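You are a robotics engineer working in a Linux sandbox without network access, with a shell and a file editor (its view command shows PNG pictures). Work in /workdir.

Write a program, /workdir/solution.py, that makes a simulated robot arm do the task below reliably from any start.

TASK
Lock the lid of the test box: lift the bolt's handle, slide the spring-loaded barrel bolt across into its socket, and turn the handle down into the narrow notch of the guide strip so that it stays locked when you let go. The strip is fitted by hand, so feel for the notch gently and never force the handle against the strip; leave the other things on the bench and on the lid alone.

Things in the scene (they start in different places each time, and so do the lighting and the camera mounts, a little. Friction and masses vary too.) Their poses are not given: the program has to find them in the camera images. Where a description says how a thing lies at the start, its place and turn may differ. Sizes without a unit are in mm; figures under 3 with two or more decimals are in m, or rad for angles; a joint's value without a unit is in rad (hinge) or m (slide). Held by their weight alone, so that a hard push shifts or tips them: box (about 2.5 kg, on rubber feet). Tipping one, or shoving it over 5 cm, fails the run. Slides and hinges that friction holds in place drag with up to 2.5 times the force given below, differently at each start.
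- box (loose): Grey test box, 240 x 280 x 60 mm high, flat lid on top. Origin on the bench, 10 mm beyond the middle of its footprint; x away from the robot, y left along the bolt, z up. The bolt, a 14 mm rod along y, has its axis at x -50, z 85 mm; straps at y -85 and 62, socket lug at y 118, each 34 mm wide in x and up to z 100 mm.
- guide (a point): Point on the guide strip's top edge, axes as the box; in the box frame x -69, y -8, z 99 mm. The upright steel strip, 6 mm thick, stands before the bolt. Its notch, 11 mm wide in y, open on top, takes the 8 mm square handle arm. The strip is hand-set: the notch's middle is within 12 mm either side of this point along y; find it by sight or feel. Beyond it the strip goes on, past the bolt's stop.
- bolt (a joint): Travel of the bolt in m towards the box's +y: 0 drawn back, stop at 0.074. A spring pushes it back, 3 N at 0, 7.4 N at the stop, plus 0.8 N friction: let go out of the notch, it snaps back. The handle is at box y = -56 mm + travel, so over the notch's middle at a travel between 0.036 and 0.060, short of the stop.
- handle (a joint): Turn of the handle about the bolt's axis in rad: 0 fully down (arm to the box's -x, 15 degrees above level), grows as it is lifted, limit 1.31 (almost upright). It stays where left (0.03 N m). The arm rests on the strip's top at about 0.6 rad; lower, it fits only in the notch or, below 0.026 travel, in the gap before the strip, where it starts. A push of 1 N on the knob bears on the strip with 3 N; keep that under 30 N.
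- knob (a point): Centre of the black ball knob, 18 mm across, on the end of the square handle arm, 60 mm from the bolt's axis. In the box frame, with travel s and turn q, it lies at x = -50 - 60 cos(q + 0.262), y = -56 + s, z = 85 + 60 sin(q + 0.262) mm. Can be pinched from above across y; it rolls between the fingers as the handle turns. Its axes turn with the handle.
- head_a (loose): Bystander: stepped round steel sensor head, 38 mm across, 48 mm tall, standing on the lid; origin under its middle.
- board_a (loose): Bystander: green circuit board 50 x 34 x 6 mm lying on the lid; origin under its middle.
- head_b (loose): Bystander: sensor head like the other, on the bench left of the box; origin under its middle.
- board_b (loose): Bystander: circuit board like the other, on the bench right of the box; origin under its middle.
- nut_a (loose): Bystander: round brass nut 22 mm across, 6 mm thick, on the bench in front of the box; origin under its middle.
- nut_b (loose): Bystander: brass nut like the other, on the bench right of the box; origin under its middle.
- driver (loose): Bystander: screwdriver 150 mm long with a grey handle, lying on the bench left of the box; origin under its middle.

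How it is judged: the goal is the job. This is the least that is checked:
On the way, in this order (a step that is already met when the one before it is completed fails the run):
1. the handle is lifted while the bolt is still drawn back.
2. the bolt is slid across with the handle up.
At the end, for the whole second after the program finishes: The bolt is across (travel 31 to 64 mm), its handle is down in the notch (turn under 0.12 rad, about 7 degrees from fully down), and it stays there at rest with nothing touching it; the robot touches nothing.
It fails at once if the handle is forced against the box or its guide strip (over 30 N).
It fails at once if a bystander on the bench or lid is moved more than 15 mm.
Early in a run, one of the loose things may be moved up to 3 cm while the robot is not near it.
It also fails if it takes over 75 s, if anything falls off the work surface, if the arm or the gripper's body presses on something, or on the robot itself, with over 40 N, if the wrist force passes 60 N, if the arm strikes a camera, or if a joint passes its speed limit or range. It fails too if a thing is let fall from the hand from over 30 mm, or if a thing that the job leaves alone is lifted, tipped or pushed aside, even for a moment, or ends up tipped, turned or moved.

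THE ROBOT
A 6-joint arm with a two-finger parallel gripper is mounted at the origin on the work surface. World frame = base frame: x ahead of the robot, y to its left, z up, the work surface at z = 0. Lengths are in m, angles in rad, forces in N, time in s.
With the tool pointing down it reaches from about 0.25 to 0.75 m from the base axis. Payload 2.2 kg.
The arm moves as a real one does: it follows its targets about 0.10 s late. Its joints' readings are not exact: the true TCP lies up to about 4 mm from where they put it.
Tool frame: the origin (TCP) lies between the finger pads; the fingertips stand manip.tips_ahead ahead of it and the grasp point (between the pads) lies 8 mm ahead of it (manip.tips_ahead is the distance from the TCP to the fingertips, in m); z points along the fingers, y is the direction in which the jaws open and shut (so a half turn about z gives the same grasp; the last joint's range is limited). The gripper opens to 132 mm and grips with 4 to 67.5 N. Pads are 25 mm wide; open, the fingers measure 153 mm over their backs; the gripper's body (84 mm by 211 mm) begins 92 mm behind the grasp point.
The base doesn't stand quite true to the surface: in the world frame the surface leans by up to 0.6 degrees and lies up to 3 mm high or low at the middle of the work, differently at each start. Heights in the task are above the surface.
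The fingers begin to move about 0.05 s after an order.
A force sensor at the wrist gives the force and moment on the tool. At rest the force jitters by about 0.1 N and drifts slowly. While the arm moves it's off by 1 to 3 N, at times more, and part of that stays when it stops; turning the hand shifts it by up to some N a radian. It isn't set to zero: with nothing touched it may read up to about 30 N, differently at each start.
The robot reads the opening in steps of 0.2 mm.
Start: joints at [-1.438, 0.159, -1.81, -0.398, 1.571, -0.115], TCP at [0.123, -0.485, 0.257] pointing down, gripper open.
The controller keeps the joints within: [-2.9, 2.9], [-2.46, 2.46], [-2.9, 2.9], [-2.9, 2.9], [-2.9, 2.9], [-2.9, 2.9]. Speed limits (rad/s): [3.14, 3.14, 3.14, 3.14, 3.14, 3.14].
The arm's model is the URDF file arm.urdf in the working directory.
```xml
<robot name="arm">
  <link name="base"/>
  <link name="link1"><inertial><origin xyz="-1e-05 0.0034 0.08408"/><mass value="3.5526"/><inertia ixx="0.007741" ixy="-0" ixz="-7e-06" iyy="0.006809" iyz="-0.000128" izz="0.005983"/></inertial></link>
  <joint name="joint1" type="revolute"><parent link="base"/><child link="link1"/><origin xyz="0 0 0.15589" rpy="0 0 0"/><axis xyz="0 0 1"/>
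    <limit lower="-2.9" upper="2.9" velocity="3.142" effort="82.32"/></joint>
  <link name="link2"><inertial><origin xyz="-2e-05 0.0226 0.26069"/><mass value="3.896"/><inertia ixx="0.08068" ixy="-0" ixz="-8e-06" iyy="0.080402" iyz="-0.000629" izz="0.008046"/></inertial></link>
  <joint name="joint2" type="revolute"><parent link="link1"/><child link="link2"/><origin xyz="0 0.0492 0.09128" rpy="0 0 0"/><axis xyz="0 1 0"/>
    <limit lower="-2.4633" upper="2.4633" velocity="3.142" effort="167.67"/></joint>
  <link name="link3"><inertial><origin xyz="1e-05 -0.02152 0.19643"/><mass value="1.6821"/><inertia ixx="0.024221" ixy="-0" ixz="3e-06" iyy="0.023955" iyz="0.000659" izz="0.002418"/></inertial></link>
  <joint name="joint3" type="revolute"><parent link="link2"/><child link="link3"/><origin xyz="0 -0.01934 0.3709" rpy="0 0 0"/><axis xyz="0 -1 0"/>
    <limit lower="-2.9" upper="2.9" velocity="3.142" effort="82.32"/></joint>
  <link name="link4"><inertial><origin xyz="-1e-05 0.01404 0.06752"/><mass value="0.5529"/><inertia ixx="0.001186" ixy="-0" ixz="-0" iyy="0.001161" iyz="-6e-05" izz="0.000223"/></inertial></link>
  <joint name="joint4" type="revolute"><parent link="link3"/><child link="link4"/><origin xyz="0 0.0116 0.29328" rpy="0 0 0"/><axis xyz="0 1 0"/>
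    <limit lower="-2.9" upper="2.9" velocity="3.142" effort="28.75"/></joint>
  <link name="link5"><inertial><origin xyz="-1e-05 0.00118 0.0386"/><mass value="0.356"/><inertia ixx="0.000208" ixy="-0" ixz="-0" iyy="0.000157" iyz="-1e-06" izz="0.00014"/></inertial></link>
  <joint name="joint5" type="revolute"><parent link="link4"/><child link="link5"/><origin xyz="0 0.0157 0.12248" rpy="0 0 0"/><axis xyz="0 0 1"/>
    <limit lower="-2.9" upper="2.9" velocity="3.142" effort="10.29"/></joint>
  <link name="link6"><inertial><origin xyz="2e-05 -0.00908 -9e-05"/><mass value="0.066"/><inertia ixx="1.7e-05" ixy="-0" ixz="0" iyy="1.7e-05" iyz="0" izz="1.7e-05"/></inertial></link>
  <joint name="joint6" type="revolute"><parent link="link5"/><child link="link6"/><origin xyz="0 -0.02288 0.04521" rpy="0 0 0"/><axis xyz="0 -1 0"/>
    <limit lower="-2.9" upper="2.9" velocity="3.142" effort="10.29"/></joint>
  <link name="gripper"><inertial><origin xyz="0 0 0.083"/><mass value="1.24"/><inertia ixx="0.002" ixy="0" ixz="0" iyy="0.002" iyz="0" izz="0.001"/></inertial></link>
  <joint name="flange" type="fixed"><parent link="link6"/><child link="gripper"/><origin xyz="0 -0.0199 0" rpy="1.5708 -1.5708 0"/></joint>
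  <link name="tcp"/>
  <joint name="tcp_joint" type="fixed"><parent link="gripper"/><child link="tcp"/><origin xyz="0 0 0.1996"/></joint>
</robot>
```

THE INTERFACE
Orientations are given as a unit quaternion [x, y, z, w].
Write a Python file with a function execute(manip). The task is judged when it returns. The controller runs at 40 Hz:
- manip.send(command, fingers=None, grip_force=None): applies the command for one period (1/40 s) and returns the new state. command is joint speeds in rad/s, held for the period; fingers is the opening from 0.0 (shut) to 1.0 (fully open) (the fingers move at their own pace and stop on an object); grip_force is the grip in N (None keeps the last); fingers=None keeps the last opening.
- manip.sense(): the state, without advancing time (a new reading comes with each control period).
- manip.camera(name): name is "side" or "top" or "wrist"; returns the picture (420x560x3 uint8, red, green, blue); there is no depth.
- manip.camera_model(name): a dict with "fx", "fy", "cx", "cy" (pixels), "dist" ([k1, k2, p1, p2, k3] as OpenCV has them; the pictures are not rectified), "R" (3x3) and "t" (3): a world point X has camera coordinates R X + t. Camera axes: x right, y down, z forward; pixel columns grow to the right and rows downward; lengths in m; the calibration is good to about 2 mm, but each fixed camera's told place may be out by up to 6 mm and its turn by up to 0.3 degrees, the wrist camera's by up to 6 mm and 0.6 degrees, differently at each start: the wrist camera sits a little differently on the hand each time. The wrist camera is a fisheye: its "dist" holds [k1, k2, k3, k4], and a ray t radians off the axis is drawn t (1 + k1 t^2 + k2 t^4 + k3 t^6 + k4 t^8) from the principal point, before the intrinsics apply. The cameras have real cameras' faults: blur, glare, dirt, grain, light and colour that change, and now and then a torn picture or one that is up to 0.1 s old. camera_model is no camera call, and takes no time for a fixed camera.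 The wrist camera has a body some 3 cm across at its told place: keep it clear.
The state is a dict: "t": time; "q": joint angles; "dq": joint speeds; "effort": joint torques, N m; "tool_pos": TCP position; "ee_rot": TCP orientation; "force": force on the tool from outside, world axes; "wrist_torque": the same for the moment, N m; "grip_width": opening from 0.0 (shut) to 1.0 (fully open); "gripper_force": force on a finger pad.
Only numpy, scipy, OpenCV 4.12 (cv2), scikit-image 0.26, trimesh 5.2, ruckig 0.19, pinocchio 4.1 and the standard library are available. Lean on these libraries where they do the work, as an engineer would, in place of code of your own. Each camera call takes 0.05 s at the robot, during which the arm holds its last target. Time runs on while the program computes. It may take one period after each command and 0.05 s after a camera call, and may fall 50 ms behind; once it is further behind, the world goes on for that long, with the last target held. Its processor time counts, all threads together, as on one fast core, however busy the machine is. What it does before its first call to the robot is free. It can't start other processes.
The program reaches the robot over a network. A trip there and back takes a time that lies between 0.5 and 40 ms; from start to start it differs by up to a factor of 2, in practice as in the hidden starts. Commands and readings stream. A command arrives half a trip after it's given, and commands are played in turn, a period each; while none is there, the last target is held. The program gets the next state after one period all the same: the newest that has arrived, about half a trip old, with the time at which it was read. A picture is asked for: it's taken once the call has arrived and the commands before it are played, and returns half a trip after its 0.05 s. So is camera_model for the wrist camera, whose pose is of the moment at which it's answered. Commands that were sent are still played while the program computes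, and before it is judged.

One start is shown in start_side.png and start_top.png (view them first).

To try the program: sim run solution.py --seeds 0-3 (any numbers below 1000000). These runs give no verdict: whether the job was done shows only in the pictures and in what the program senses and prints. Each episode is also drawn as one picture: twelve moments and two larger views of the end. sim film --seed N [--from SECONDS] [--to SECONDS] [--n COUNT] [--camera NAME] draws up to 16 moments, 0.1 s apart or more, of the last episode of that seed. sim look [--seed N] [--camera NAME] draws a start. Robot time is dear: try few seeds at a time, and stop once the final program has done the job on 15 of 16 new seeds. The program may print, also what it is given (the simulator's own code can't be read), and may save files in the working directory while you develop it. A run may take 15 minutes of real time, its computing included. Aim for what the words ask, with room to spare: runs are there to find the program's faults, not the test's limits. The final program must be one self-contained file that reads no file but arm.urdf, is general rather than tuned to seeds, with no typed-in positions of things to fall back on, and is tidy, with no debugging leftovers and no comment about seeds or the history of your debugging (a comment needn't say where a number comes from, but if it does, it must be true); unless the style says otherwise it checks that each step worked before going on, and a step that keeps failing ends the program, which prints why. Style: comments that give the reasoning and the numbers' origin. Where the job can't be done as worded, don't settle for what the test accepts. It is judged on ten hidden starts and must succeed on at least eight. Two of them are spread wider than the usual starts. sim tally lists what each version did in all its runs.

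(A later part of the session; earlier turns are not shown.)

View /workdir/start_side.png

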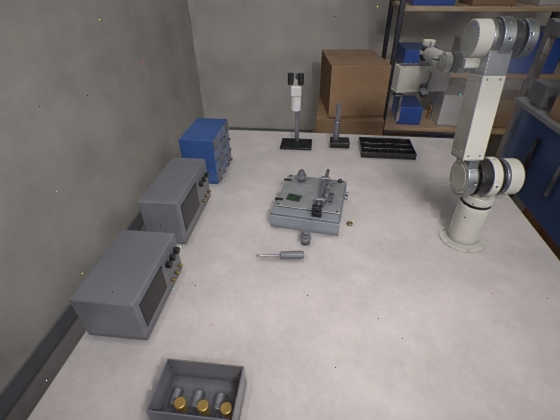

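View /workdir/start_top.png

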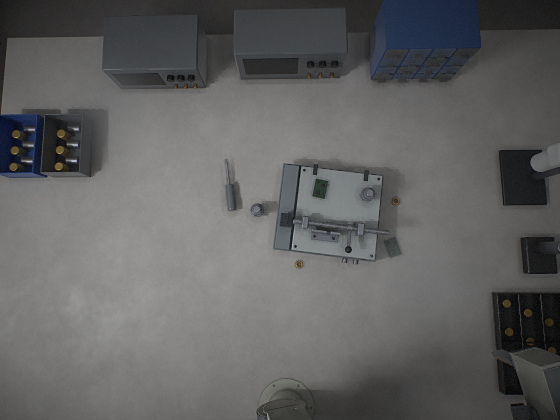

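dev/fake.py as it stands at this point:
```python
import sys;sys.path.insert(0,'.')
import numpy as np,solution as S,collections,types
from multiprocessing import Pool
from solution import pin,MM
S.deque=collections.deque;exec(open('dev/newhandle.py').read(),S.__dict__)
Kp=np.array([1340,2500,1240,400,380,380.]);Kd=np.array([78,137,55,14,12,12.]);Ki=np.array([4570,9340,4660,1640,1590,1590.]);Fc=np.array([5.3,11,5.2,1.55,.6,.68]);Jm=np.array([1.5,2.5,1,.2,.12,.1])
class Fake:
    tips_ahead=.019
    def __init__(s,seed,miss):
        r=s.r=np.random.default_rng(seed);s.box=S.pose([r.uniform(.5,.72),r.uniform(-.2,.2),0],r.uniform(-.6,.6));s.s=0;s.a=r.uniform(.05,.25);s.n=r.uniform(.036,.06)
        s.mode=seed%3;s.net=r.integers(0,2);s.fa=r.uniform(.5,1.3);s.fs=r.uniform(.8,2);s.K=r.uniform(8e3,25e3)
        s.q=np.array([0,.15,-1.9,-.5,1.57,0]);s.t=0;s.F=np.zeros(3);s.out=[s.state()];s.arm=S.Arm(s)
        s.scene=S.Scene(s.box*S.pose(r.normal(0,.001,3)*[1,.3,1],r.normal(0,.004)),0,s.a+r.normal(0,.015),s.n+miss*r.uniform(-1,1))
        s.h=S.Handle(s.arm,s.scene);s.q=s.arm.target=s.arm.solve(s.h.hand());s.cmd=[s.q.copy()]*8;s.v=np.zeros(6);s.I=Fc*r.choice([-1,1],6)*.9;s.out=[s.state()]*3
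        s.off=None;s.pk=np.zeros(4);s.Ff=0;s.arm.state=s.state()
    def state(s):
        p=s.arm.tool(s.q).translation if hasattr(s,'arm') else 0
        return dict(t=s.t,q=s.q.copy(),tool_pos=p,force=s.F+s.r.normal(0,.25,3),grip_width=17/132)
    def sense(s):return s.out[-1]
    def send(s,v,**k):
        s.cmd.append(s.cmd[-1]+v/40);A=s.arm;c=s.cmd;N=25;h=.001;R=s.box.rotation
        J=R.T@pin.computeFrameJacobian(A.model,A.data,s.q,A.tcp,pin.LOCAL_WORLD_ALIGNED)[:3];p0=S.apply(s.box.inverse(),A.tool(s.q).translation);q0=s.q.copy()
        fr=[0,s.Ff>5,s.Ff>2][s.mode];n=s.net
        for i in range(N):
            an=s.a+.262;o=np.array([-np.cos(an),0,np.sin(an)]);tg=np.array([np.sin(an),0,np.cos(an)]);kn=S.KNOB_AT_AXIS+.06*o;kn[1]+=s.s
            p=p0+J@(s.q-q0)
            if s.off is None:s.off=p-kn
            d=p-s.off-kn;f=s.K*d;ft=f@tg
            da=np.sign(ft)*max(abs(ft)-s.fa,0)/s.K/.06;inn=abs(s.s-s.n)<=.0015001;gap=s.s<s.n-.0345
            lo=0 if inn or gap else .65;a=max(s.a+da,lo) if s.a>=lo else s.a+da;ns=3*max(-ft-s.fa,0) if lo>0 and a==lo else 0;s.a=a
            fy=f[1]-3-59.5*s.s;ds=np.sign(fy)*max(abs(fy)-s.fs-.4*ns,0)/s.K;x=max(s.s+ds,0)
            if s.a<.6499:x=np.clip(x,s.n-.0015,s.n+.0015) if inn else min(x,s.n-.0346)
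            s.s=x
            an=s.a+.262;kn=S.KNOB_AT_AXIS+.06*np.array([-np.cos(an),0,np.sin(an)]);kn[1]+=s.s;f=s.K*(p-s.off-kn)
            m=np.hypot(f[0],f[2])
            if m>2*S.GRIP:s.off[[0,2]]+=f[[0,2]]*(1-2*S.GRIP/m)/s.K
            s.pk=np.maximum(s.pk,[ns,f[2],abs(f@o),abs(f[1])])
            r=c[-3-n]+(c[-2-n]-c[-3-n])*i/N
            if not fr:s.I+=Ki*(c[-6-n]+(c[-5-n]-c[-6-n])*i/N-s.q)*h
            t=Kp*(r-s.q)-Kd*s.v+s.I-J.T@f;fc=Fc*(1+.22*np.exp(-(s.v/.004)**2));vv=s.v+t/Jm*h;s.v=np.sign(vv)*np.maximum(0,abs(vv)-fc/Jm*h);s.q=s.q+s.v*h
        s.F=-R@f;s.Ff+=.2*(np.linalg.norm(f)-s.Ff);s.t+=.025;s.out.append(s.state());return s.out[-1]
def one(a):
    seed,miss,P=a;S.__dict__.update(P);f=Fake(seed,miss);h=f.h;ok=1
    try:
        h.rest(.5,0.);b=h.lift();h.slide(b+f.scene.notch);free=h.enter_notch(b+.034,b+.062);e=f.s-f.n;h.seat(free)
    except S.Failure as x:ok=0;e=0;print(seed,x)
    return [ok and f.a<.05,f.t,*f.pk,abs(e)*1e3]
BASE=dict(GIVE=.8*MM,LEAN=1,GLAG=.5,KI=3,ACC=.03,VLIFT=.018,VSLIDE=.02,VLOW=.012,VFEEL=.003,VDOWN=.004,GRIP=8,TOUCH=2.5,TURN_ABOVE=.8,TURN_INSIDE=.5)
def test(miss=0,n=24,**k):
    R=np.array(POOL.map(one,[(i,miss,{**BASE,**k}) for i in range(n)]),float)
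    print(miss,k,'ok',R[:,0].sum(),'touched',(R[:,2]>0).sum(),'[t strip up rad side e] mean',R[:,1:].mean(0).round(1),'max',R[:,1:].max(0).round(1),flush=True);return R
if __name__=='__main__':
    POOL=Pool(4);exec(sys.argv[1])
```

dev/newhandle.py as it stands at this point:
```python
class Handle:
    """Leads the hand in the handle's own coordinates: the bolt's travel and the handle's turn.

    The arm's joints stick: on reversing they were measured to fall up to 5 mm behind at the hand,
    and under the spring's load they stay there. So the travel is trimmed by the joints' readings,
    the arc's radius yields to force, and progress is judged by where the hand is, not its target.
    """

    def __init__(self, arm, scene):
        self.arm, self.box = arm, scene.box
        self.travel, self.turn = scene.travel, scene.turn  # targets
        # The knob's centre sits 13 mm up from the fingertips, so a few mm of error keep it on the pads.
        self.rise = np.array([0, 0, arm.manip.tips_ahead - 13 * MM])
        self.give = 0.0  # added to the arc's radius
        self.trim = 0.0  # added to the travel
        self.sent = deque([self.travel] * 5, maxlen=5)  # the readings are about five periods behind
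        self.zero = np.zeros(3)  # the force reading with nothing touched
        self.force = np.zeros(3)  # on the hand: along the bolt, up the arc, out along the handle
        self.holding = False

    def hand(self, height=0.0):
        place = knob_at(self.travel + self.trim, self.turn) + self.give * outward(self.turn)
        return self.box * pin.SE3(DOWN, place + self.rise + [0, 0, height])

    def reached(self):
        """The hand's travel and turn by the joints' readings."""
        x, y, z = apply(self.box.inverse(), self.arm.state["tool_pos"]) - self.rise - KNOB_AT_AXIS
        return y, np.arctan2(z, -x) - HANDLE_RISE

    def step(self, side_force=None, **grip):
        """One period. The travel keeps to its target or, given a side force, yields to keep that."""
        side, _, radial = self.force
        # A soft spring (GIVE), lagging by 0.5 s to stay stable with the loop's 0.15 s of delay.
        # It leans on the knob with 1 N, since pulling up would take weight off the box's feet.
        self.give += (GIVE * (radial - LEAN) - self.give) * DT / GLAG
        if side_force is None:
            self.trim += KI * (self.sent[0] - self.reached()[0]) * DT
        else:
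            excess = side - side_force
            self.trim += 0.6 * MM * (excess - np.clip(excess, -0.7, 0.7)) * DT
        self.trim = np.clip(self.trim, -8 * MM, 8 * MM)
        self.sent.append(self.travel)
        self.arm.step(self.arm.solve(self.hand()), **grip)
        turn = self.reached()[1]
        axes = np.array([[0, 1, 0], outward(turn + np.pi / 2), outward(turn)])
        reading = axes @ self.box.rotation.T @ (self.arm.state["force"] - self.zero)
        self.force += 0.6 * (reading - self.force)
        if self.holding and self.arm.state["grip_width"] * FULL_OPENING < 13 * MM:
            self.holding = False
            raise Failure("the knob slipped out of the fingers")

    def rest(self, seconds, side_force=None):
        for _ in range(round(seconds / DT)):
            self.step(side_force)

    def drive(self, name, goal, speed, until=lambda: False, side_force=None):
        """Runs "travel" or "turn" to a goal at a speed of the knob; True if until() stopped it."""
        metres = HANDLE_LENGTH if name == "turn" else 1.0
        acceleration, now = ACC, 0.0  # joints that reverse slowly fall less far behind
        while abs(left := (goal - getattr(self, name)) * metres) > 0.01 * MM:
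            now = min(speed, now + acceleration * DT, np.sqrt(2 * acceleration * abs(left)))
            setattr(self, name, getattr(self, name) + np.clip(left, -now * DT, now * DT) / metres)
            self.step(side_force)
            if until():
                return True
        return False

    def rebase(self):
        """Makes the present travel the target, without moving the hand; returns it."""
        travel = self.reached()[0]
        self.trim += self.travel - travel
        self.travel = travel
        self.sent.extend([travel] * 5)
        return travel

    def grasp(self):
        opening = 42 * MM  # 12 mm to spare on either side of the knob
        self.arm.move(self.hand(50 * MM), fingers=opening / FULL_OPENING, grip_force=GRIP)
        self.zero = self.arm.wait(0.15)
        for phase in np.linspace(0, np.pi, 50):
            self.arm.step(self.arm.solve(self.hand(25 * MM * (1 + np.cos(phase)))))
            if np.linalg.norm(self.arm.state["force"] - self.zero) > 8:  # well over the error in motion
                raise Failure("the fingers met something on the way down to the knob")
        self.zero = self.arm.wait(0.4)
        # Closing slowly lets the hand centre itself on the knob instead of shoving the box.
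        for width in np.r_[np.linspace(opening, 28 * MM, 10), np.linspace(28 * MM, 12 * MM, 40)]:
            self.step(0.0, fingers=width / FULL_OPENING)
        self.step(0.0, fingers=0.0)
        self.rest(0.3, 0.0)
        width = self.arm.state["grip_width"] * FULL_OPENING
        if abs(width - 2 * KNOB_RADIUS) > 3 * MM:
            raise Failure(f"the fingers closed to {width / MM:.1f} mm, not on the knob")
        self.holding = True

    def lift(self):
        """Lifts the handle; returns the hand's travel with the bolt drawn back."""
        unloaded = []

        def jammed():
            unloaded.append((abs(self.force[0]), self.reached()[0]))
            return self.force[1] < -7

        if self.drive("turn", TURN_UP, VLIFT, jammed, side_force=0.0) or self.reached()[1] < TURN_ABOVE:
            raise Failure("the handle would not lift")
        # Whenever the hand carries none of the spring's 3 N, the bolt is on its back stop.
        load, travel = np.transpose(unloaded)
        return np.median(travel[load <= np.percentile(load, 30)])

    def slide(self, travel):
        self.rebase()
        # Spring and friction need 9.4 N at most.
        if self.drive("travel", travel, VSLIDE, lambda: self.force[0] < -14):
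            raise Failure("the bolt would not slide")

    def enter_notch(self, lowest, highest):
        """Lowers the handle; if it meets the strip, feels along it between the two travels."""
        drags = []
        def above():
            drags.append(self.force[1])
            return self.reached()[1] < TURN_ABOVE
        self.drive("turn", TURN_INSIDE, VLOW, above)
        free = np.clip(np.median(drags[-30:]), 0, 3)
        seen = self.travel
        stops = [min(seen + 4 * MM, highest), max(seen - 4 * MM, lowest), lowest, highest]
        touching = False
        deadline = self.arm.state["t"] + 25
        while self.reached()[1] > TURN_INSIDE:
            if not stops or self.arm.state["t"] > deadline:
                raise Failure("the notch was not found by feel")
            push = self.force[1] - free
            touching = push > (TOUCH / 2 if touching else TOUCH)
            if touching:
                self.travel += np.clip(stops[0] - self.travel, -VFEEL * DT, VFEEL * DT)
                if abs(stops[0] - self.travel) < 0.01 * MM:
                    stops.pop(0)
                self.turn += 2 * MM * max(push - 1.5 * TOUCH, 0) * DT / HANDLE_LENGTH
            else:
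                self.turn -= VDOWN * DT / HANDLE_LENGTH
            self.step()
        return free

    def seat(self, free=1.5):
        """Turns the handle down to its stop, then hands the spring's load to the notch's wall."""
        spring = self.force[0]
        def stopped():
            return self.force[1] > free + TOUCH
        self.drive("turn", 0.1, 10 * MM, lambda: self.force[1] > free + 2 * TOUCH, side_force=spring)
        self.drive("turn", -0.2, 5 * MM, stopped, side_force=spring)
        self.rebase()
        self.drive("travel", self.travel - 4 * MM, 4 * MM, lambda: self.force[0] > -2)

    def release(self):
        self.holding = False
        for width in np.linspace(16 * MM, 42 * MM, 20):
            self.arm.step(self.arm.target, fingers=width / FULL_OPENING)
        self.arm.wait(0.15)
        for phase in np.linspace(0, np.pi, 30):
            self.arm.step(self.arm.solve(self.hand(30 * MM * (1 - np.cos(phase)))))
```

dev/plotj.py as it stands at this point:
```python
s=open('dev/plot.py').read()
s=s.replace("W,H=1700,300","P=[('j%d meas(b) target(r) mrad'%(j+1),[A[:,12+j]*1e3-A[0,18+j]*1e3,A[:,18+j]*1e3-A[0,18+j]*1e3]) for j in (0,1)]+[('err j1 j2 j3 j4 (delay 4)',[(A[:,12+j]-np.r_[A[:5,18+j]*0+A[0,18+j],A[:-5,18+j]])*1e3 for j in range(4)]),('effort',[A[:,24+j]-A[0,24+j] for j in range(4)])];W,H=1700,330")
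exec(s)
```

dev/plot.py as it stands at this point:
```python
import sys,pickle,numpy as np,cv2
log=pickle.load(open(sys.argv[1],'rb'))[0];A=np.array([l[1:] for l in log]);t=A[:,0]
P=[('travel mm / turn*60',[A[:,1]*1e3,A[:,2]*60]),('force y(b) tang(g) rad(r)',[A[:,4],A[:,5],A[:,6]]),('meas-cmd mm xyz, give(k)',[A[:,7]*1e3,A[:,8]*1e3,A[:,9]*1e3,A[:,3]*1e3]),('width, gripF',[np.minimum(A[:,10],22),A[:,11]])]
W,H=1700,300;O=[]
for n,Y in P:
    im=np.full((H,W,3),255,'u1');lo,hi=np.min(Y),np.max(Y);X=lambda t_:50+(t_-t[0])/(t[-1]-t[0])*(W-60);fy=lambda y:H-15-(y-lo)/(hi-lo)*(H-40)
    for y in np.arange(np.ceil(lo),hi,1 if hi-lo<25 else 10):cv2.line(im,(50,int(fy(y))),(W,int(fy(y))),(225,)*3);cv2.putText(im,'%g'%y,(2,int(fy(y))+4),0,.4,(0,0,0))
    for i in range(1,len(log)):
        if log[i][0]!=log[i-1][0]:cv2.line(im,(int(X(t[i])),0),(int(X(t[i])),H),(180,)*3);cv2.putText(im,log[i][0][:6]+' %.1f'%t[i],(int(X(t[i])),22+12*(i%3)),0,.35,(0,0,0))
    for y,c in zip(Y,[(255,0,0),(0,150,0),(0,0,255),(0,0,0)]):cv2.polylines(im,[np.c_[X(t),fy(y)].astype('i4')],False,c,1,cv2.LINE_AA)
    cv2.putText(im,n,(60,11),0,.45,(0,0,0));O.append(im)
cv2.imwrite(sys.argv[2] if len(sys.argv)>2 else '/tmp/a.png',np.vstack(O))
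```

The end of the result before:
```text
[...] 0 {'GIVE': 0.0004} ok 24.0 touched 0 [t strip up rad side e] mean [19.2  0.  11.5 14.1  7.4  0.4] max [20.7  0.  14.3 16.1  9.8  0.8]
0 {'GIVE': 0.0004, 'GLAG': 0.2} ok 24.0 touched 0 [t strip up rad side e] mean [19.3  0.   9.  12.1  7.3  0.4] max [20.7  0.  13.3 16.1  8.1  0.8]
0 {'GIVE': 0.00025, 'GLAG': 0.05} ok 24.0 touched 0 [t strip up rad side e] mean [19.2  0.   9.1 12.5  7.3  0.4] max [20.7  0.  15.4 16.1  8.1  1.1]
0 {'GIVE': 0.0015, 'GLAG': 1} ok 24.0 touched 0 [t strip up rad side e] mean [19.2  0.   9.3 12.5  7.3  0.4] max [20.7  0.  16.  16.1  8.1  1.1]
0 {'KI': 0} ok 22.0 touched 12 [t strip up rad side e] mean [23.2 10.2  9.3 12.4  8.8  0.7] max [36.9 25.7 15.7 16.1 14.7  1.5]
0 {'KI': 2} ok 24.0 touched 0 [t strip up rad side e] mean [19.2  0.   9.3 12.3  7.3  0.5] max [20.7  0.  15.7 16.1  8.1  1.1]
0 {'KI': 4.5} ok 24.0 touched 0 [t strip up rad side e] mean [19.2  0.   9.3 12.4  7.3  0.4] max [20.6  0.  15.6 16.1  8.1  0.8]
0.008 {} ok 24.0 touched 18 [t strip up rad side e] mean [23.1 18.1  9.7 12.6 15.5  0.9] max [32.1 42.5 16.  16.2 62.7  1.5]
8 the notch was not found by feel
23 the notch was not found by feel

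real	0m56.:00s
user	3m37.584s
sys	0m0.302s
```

```bash
cd /workdir; python3 - <<'E'
s=open('dev/newhandle.py').read()
s=s.replace("        self.arm.step(self.arm.solve(self.hand()), **grip)\n","""        q=self.arm.solve(self.hand())
        if not hasattr(self,'ext'):self.ext=q.copy();self.sg=np.zeros(6);self.kick=np.zeros(6);self.Q=deque([q]*5,maxlen=5);self.n=0;self.jt=np.zeros(6)
        W=np.array([8,8.5,8.5,8,3.3,3.5])*1e-3;self.n+=1
        e=self.Q[0]-self.arm.state['q'];self.Q.append(q)
        rev=self.sg*(q-self.ext)<-HY;first=(self.sg==0)&(abs(q-self.ext)>HY)
        self.ext=np.where(self.sg*(q-self.ext)>0,q,self.ext)
        new=np.where(rev|first,np.sign(q-self.ext),self.sg);self.kick+=(new-self.sg)*W/2*KICK;self.ext=np.where(rev|first,q,self.ext);self.sg=new
        self.kick*=1-DT/KT
        self.jt+=(JI*e-JL*self.jt)*DT
        self.arm.step(q+self.kick+self.jt+JP*e+DITH*W/2*(1 if self.n//DN%2 else -1), **grip)
""")
open('dev/newhandle.py','w').write(s)
s=open('dev/fake.py').read().replace("BASE=dict(","BASE=dict(HY=.0003,KICK=0,KT=.3,JI=0,JL=0,JP=0,DITH=0,DN=2,").replace("n=24","n=12");open('dev/fake.py','w').write(s)
E
export OMP_NUM_THREADS=1 OPENBLAS_NUM_THREADS=1; time python3 dev/fake.py "
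test();test(KICK=.8);test(KICK=.8,KT=1);test(JP=.7);test(JP=.6,KICK=.6);test(DITH=.8);test(DITH=.8,DN=1);test(DITH=1.2,DN=1);test(DITH=.7,DN=2,GIVE=.4*MM);test(GIVE=.8*MM,GLAG=.25);test(GIVE=.5*MM,GLAG=.05);test(VLIFT=.01,VSLIDE=.012,VLOW=.008,ACC=.01);test(GRIP=5)"
```

```text
0 {} ok 12.0 touched 0 [t strip up rad side e] mean [19.3  0.   9.7 11.3  7.3  0.5] max [20.7  0.  15.6 16.1  8.1  1.1]
0 {'KICK': 0.8} ok 12.0 touched 1 [t strip up rad side e] mean [19.1  1.6  4.8  9.1  8.2  0.6] max [22.5 19.5  8.9 11.5 18.   1.5]
0 {'KICK': 0.8, 'KT': 1} ok 12.0 touched 0 [t strip up rad side e] mean [19.2  0.   5.5  8.9  7.4  0.5] max [20.3  0.  11.1 16.1  8.5  1.1]
0 {'JP': 0.7} ok 12.0 touched 0 [t strip up rad side e] mean [19.   0.   8.7 11.9  7.7  0.6] max [19.7  0.  14.7 16.6 12.   1.2]
0 {'JP': 0.6, 'KICK': 0.6} ok 12.0 touched 0 [t strip up rad side e] mean [18.9  0.   5.5  9.8  7.3  0.5] max [20.2  0.  12.3 16.3  8.1  1.4]
0 {'DITH': 0.8} ok 12.0 touched 0 [t strip up rad side e] mean [18.8  0.   4.8  6.8  7.3  0.5] max [19.6  0.   7.3 10.8  8.1  1. ]
0 {'DITH': 0.8, 'DN': 1} ok 12.0 touched 0 [t strip up rad side e] mean [19.1  0.   6.6  8.2  7.2  0.5] max [20.   0.   9.3  9.9  8.1  1.5]
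0 {'DITH': 1.2, 'DN': 1} ok 12.0 touched 0 [t strip up rad side e] mean [18.9  0.   4.   6.6  7.4  0.5] max [20.   0.   5.4  9.2 10.   1.5]
0 {'DITH': 0.7, 'DN': 2, 'GIVE': 0.0004} ok 12.0 touched 0 [t strip up rad side e] mean [18.9  0.   7.   8.9  7.2  0.5] max [19.9  0.  10.3 11.9  8.1  0.9]
0 {'GIVE': 0.0008, 'GLAG': 0.25} ok 12.0 touched 0 [t strip up rad side e] mean [19.2  0.   9.3 12.3  8.   0.5] max [20.1  0.  15.3 16.6 11.6  0.7]
0 {'GIVE': 0.0005, 'GLAG': 0.05} ok 12.0 touched 0 [t strip up rad side e] mean [19.1  0.  12.2 13.8  8.9  0.5] max [20.7  0.  15.9 17.5 12.6  1.3]
0 {'VLIFT': 0.01, 'VSLIDE': 0.012, 'VLOW': 0.008, 'ACC': 0.01} ok 12.0 touched 0 [t strip up rad side e] mean [26.7  0.   7.3  9.7  7.3  0.4] max [28.   0.  16.  16.1  8.1  0.7]
0 {'GRIP': 5} ok 12.0 touched 0 [t strip up rad side e] mean [19.4  0.   8.6  9.8  7.3  0.5] max [20.7  0.  10.1 10.3  8.1  1.2]

real	0m38.106s
user	2m25.593s
sys	0m0.419s
```

```bash
cd /workdir; python3 - <<'E'
import numpy as np
np.set_printoptions(precision=2,suppress=True,linewidth=200)
A=np.load('data/ident.npy');d=np.diff(A[:,1])
for i in np.where(abs(d)>.004)[0]:
    for k in range(i,i+10):print((A[k,1]-A[i,1]).round(4),A[k,13:19]-A[i,13:19],(A[k,7:13]-A[i,7:13])*1e3)
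    print()
E
```

```text
0.0 [0. 0. 0. 0. 0. 0.] [0. 0. 0. 0. 0. 0.]
0.005 [ 0.04  0.11  0.01  0.01 -0.01  0.01] [ 0.    0.    0.   -0.    0.    0.01]
0.005 [4.39 6.98 2.52 0.63 0.4  0.33] [-0.  0. -0. -0. -0.  0.]
0.005 [ 7.1  11.84  4.61  1.27  1.    0.86] [-0.   -0.    0.   -0.   -0.    0.01]
0.005 [ 7.82 13.75  5.68  1.7   1.29  1.35] [-0.01  0.    0.   -0.    0.08  0.  ]
0.005 [ 8.05 14.77  6.36  2.01  1.19  1.41] [ 0.   -0.    0.01 -0.01  0.91  0.47]
0.005 [ 8.2  15.64  6.97  2.29  1.14  1.35] [ 0.   -0.    0.   -0.    1.79  1.44]
0.005 [ 8.48 16.57  7.54  2.54  1.18  1.37] [0.   0.   0.   0.   2.36 2.07]
0.005 [ 8.85 17.58  8.11  2.76  1.17  1.36] [0.   0.   0.01 0.   2.8  2.53]
0.005 [ 9.11 17.67  8.68  2.99  1.18  1.37] [ 0.    0.02  0.01 -0.01  3.11  2.89]

0.0 [0. 0. 0. 0. 0. 0.] [0. 0. 0. 0. 0. 0.]
-0.01 [-0.   -0.01  0.01  0.01 -0.   -0.01] [ 0.  0.  0.  0. -0.  0.]
-0.01 [ -8.6  -13.51  -5.01  -1.27  -0.88  -0.67] [-0. -0.  0.  0. -0. -0.]
-0.01 [-12.64 -23.08  -9.15  -2.55  -1.44  -1.64] [-0.02 -0.    0.    0.   -0.47 -0.05]
-0.01 [-11.84 -24.46 -11.27  -3.39  -1.26  -1.4 ] [-0.58 -0.09 -0.03  0.03 -2.49 -2.19]
-0.01 [-10.57 -23.52 -11.39  -3.46  -1.13  -1.39] [-1.36 -0.58 -0.25 -0.39 -4.61 -4.24]
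-0.01 [-10.26 -22.34 -11.18  -3.14  -1.14  -1.38] [-2.1  -1.23 -0.86 -1.66 -6.04 -5.59]
-0.01 [-10.34 -21.79 -10.9   -3.03  -1.16  -1.4 ] [-2.68 -1.96 -1.65 -3.06 -6.96 -6.55]
-0.01 [-10.53 -21.53 -10.72  -3.01  -1.16  -1.4 ] [-3.14 -2.67 -2.53 -4.22 -7.58 -7.24]
-0.01 [-10.67 -21.5  -10.58  -3.04  -1.18  -1.38] [-3.55 -3.33 -3.39 -5.06 -8.02 -7.73]
```

```bash
cd /workdir; python3 - <<'E'
s=open('dev/newhandle.py').read()
a=s.index("        q=self.arm.solve(self.hand())\n");b=s.index("        turn = self.reached()[1]")
s=s[:a]+"""        self.ticks += 1
        dither = DITH * np.array([3.5,4.1,5,4.7,2.2,0])*1e-3 * (1 if self.ticks // DN % 2 else -1)
        self.arm.step(self.arm.solve(self.hand()) + dither, **grip)
"""+s[b:]
s=s.replace("        self.holding = False\n\n    def hand","        self.holding = False\n        self.ticks = 0\n\n    def hand")
a=s.index("        seen = self.travel\n");b=s.index("        return free")
s=s[:a]+"""        seen, spring = self.travel, self.force[0]
        stops = [min(seen + 4 * MM, highest), max(seen - 4 * MM, lowest), lowest, highest]
        touching = False
        deadline = self.arm.state["t"] + 25
        while self.reached()[1] > TURN_INSIDE:
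            if not stops or self.arm.state["t"] > deadline:
                raise Failure("the notch was not found by feel")
            push = self.force[1] - free
            was, touching = touching, push > (OFF if touching else TOUCH)
            if touching:
                way = np.sign(stops[0] - self.travel)
                resist = -way * (self.force[0] - spring)
                self.travel += way * VFEEL * np.clip(2 - resist / RES, -1, 1) * DT
                if way * (stops[0] - self.travel) <= 0:
                    stops.pop(0)
                self.turn += REL * MM * max(push - TOUCH, 0) * DT / HANDLE_LENGTH
            else:
                if was: self.rebase()
                self.turn -= VDOWN * DT / HANDLE_LENGTH
            self.step()
"""+s[b:]
open('dev/newhandle.py','w').write(s)
s=open('dev/fake.py').read()
s=s.replace("Kp=np.array([1340,2500,1240,400,380,380.])","Kp=np.array([1500,2650,1050,330,280,280.])").replace("r=c[-3-n]+(c[-2-n]-c[-3-n])*i/N","s.rf=s.rf+(c[-2-n]-s.rf)*h/.026;r=s.rf").replace("s.off=None;","s.off=None;s.rf=s.q.copy();s.wall=0;s.Fc=Fc*r.uniform(.8,1.2,6);").replace("fc=Fc*","fc=s.Fc*")
s=s.replace("max(abs(ft)-s.fa,0)/s.K/.06","max(abs(ft)-s.fa-.4*s.wall/3,0)/s.K/.06").replace("            s.s=x\n","            s.wall=abs(s.s+ds-x)*s.K if x>0 else 0;s.s=x\n")
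s=s.replace("BASE=dict(","BASE=dict(OFF=1.2,RES=4,REL=1,").replace("DITH=0,","DITH=.9,")
open('dev/fake.py','w').write(s)
E
export OMP_NUM_THREADS=1 OPENBLAS_NUM_THREADS=1; time python3 dev/fake.py "
test(DITH=0);test();test(DITH=.7);test(DITH=1.1);test(DITH=2,DN=1);test(GIVE=1.2*MM);test(GIVE=.6*MM,GLAG=.3)
test(.008,24,DITH=0);test(.008,24);test(.008,24,TOUCH=2,OFF=1,VDOWN=.003);test(.008,24,TOUCH=2,OFF=1,VDOWN=.003,REL=2,GRIP=6);test(.008,24,TOUCH=2,OFF=1,VDOWN=.003,VFEEL=.002)"
```

```text
0 {'DITH': 0} ok 12.0 touched 0 [t strip up rad side e] mean [19.4  0.   9.6 11.2  7.5  0.5] max [20.7  0.  12.4 14.3 10.5  0.8]
0 {} ok 12.0 touched 0 [t strip up rad side e] mean [19.   0.   7.1  9.   7.4  0.5] max [20.   0.   9.4 11.   8.1  0.9]
0 {'DITH': 0.7} ok 12.0 touched 0 [t strip up rad side e] mean [19.1  0.   8.1 10.   7.4  0.5] max [20.   0.  10.9 12.9  8.1  0.8]
0 {'DITH': 1.1} ok 12.0 touched 0 [t strip up rad side e] mean [18.9  0.   5.9  7.9  7.6  0.5] max [20.   0.   8.4 10.6  9.8  1.3]
0 {'DITH': 2, 'DN': 1} ok 12.0 touched 1 [t strip up rad side e] mean [19.1  0.8  6.3  8.3  7.5  0.5] max [20.6  9.9  7.9 13.2 11.6  1.5]
0 {'GIVE': 0.0012} ok 12.0 touched 0 [t strip up rad side e] mean [19.1  0.   9.1 10.8  8.1  0.5] max [19.8  0.  15.1 16.5 16.4  0.9]
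0 {'GIVE': 0.0006, 'GLAG': 0.3} ok 12.0 touched 0 [t strip up rad side e] mean [19.   0.   6.8  8.7  7.5  0.5] max [20.   0.   9.9 11.5  8.1  0.8]
0.008 {'DITH': 0} ok 20.0 touched 18 [t strip up rad side e] mean [25.8 17.4  9.9 12.9 12.1  0.7] max [37.8 40.  13.3 16.3 22.   1.5]
0.008 {} ok 23.0 touched 18 [t strip up rad side e] mean [23.8 17.1  7.7 10.6 12.6  0.9] max [34.6 43.9 11.6 16.4 37.3  1.5]
0.008 {'TOUCH': 2, 'OFF': 1, 'VDOWN': 0.003} ok 20.0 touched 18 [t strip up rad side e] mean [26.7 16.2  8.1 10.5 12.9  1. ] max [38.1 37.2 13.9 16.5 32.9  1.5]
0.008 {'TOUCH': 2, 'OFF': 1, 'VDOWN': 0.003, 'REL': 2, 'GRIP': 6} ok 20.0 touched 18 [t strip up rad side e] mean [26.9 15.2  7.6  9.8 12.6  0.9] max [36.2 32.6 11.6 12.4 42.5  1.5]
0.008 {'TOUCH': 2, 'OFF': 1, 'VDOWN': 0.003, 'VFEEL': 0.002} ok 20.0 touched 18 [t strip up rad side e] mean [26.7 16.2  7.9 10.4 12.4  0.9] max [36.6 36.  13.5 16.5 31.1  1.5]
16 the notch was not found by feel
9 the notch was not found by feel
16 the notch was not found by feel
6 the notch was not found by feel
16 the notch was not found by feel
3 the notch was not found by feel
16 the notch was not found by feel
21 the notch was not found by feel
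6 the notch was not found by feel
22 the notch was not found by feel
20 the notch was not found by feel
21 the notch was not found by feel
6 the notch was not found by feel
16 the notch was not found by feel
21 the notch was not found by feel

real	1m1.025s
user	3m41.998s
sys	0m0.393s
```

```bash
cd /workdir; cat > dev/ftrace.py <<'E'
from fake import *
import cv2
def trace(seed,P):
    S.__dict__.update({**BASE,**P});f=Fake(seed,.008);h=f.h;L=[];st=h.step
    def step(*a,**k):
        f.pk[0]=0;st(*a,**k);L.append([f.t,(f.s-f.n)*1e3,(h.travel-f.n)*1e3,(f.a-.65)*60,(h.turn-.65)*60,*h.force,f.pk[0]/3])
    h.rest(.5,0.);b=h.lift();h.slide(b+f.scene.notch);h.step=step
    try:h.enter_notch(b+.034,b+.062)
    except S.Failure:pass
    A=np.array(L)[50:];print(seed,f.mode,f.K,f.fa,f.fs);return A
s=open('dev/plot.py').read();s=s[s.index('W,H=1700'):].replace('300','240',1).replace('sys.argv[2] if len(sys.argv)>2 else ','');OO=[]
for seed in eval(sys.argv[1]):
    A=trace(seed,eval(sys.argv[2]));t=A[:,0];log=[('a',)]*len(t);P=[('y true,target; turn true,target',list(A[:,1:5].clip(-12,12).T)),('F y t r strip/3',list(A[:,5:9].clip(-12,12).T))];exec(s);OO+=O
cv2.imwrite('/tmp/a.png',np.vstack(OO))
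E
python3 dev/ftrace.py 16,6,3 "{}"; python3 - <<'E'
import numpy as np,pickle
log=pickle.load(open('/workdir/data/run_45048.pkl','rb'))[0];B=np.array([l[1:] for l in log])
for i in range(200,236,2):print(B[i,0].round(2),((B[i,1]+B[i,8])*1e3).round(2),B[i,4].round(1))
E
```

View /tmp/a.png

```text
16 1 8753.171668400842 1.1997059023564303 1.8248594378323306
6 0 19558.60023978838 1.0394591444035948 1.19595614646255
3 0 20487.81157395665 0.8832410385126672 0.9916866975644943
16.7 0.74 -0.8
16.75 0.75 -1.0
16.8 0.76 -1.1
16.85 0.77 -1.2
16.9 0.77 -1.2
16.95 0.78 -1.1
17.0 0.78 -1.2
17.05 0.79 -1.3
17.1 0.73 -0.8
17.15 0.59 0.7
17.2 0.47 2.2
17.25 0.38 3.3
17.3 0.32 4.3
17.35 0.25 5.2
17.4 0.21 5.9
17.45 0.2 6.2
17.5 0.21 6.2
17.55 0.22 6.1
```

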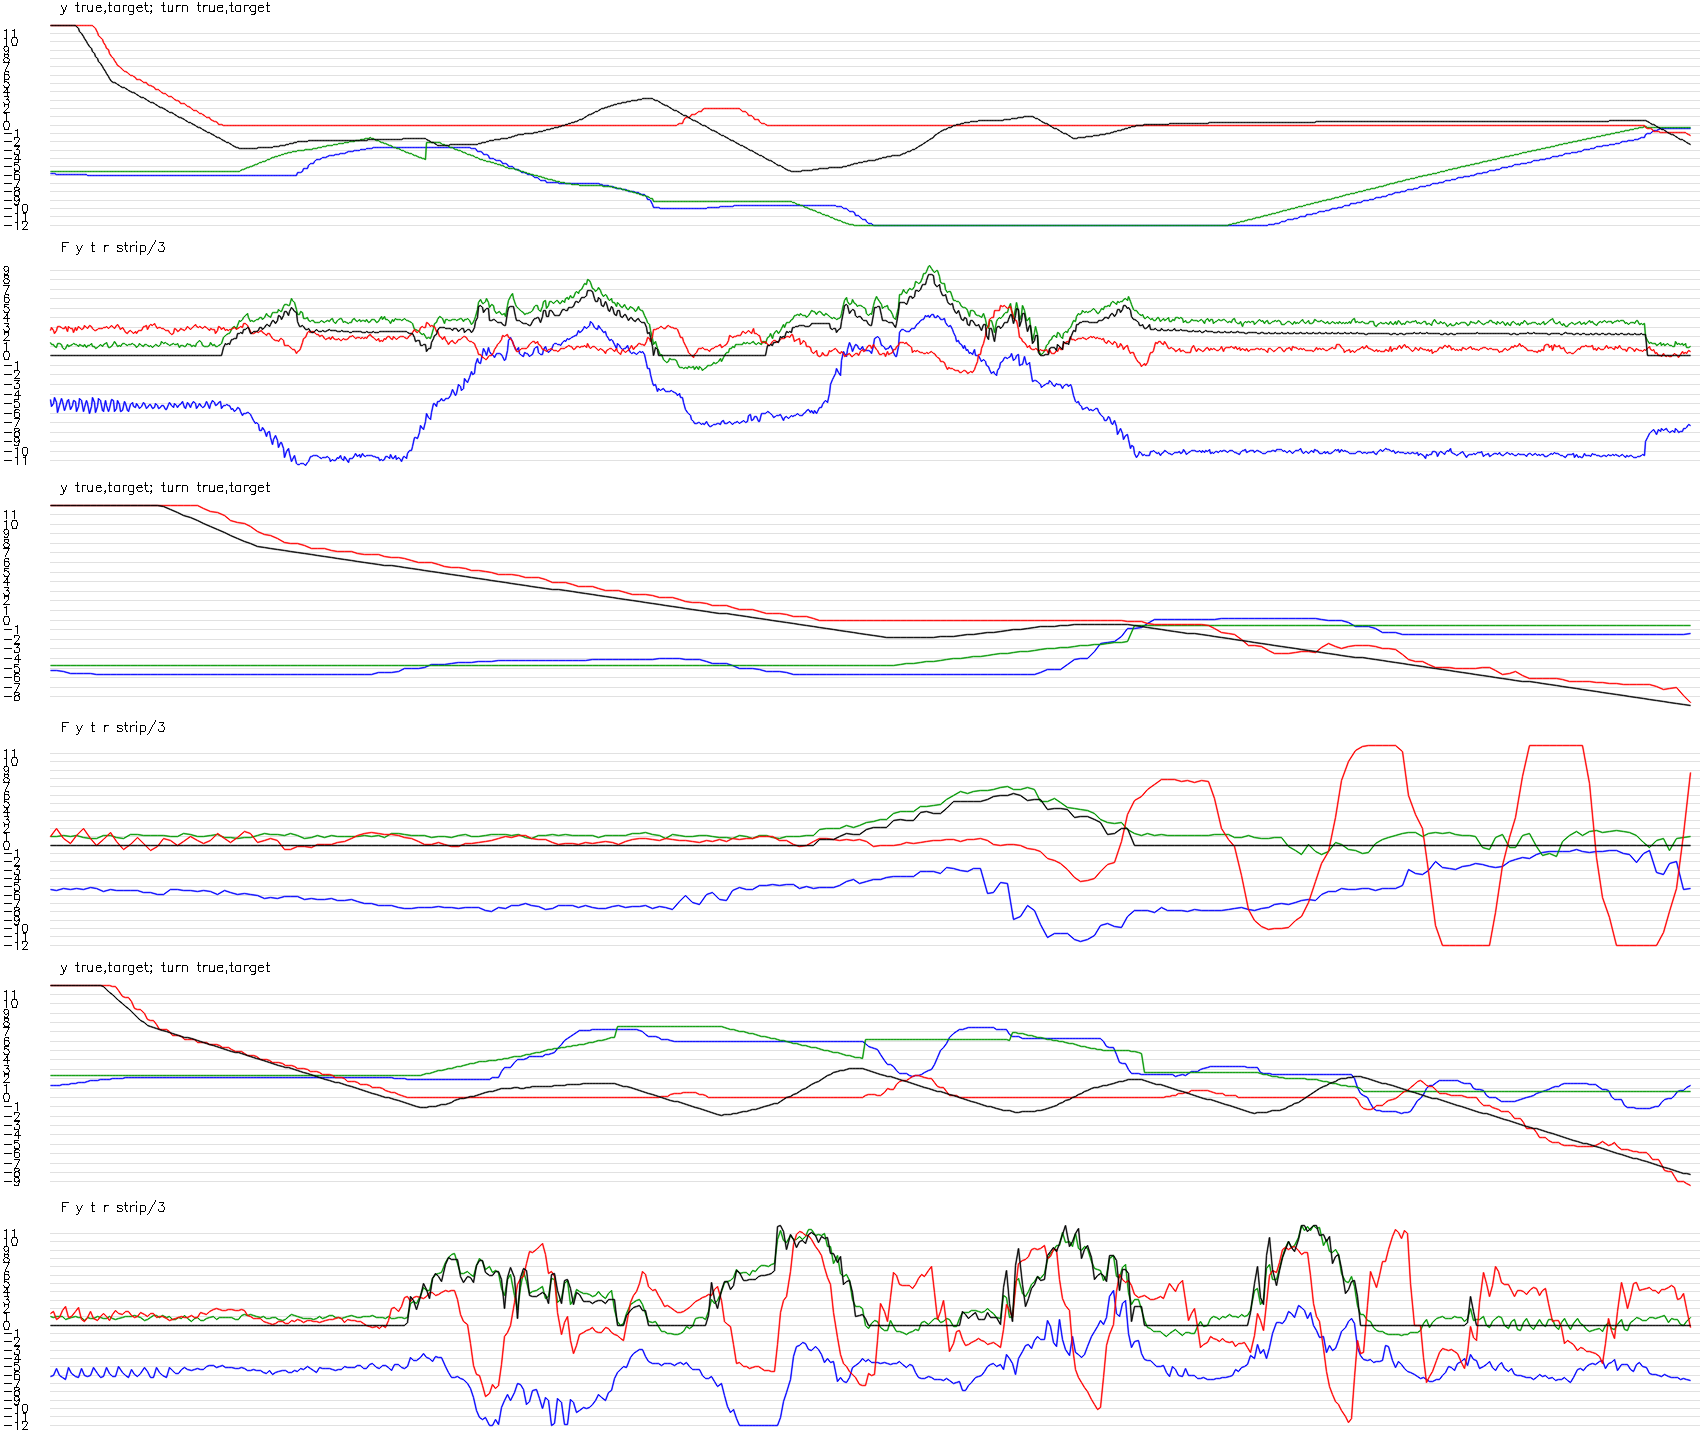

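```bash
cd /workdir; python3 - <<'E'
s=open('dev/newhandle.py').read()
a=s.index("    def enter_notch");b=s.index("    def seat")
s=s[:a]+'''    def turn_to(self, turn, speed, until=lambda: False, side_force=None):
        """Turns until the hand has got there (False) or until() stops it (True)."""
        way = np.sign(turn - self.reached()[1])
        def there():
            return way * (self.reached()[1] - turn) >= 0
        self.drive("turn", turn + way * 0.2, speed, lambda: there() or until(), side_force)
        return not there()

    def enter_notch(self, lowest, highest):
        drags = []
        def note():
            drags.append(self.force[1])
        self.turn_to(TURN_ABOVE, VLOW, note)
        free = np.clip(np.median(drags[-30:]), 0, 3)
        tries = self.travel + 2 * MM * np.array(sorted(range(-13, 14), key=abs))
        for travel in tries[(tries > lowest) & (tries < highest)]:
            self.drive("travel", travel, 6 * MM)
            for _ in range(80):
                if abs(self.reached()[0] - travel) < TOL: break
                self.step()
            if not self.turn_to(TURN_INSIDE, VDOWN, lambda: self.force[1] > free + TOUCH):
                return free
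            self.turn += BACK / HANDLE_LENGTH
            self.turn_to(self.reached()[1] + HOP / HANDLE_LENGTH, 8 * MM)
        raise Failure("the notch was not found by feel")

'''+s[b:]
open('dev/newhandle.py','w').write(s)
s=open('dev/fake.py').read().replace("8e3,25e3","8e3,18e3").replace("BASE=dict(","BASE=dict(TOL=.0005,BACK=.0015,HOP=.0025,").replace("GIVE=.8*MM,LEAN=1,GLAG=.5","GIVE=.5*MM,LEAN=1,GLAG=.5");open('dev/fake.py','w').write(s)
E
export OMP_NUM_THREADS=1 OPENBLAS_NUM_THREADS=1; time python3 dev/fake.py "
for k in(dict(),dict(DITH=0),dict(DITH=1.1),dict(GIVE=.3*MM,GLAG=.15),dict(GIVE=.25*MM,GLAG=.04),dict(GIVE=.8*MM,GLAG=1),dict(KI=2),dict(VDOWN=.003,TOUCH=2),dict(GRIP=6),dict(HOP=.004)):test(.005,24,**k)"
```

```text
0.005 {} ok 24.0 touched 11 [t strip up rad side e] mean [23.3  5.6  7.2  9.4  8.1  0.9] max [36.4 20.8 10.7 16.2 11.   1.5]
0.005 {'DITH': 0} ok 24.0 touched 12 [t strip up rad side e] mean [24.3  8.2 10.2 12.6  8.4  0.7] max [37.4 35.9 13.6 16.1 13.7  1.5]
0.005 {'DITH': 1.1} ok 24.0 touched 11 [t strip up rad side e] mean [23.4  5.6  6.1  8.2  7.9  0.8] max [36.2 22.4 10.5 13.2 11.5  1.5]
0.005 {'GIVE': 0.0003, 'GLAG': 0.15} ok 24.0 touched 11 [t strip up rad side e] mean [23.5  5.8  6.6  9.   8.   0.8] max [36.6 25.2 10.8 13.1 10.5  1.5]
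0.005 {'GIVE': 0.00025, 'GLAG': 0.04} ok 24.0 touched 11 [t strip up rad side e] mean [23.5  5.8  6.2  8.8  8.   0.8] max [36.7 22.7 12.8 13.8 10.5  1.5]
0.005 {'GIVE': 0.0008, 'GLAG': 1} ok 24.0 touched 11 [t strip up rad side e] mean [23.6  6.4  7.7  9.9  8.2  0.9] max [36.6 29.6 10.8 16.  12.2  1.5]
0.005 {'KI': 2} ok 24.0 touched 11 [t strip up rad side e] mean [23.4  6.3  7.2  9.3  8.   0.8] max [37.1 29.6 10.7 16.  10.6  1.5]
0.005 {'VDOWN': 0.003, 'TOUCH': 2} ok 24.0 touched 11 [t strip up rad side e] mean [25.8  5.2  7.2  9.3  7.9  0.8] max [39.8 32.2 10.7 14.  11.8  1.5]
0.005 {'GRIP': 6} ok 24.0 touched 11 [t strip up rad side e] mean [23.3  5.6  7.1  9.2  8.1  0.9] max [36.4 20.8  9.8 12.2 11.   1.5]
0.005 {'HOP': 0.004} ok 24.0 touched 11 [t strip up rad side e] mean [24.2  6.8  7.3  9.2  7.9  0.8] max [38.8 33.8 10.7 13.4 12.5  1.5]

real	1m15.115s
user	4m21.617s
sys	0m0.336s
```

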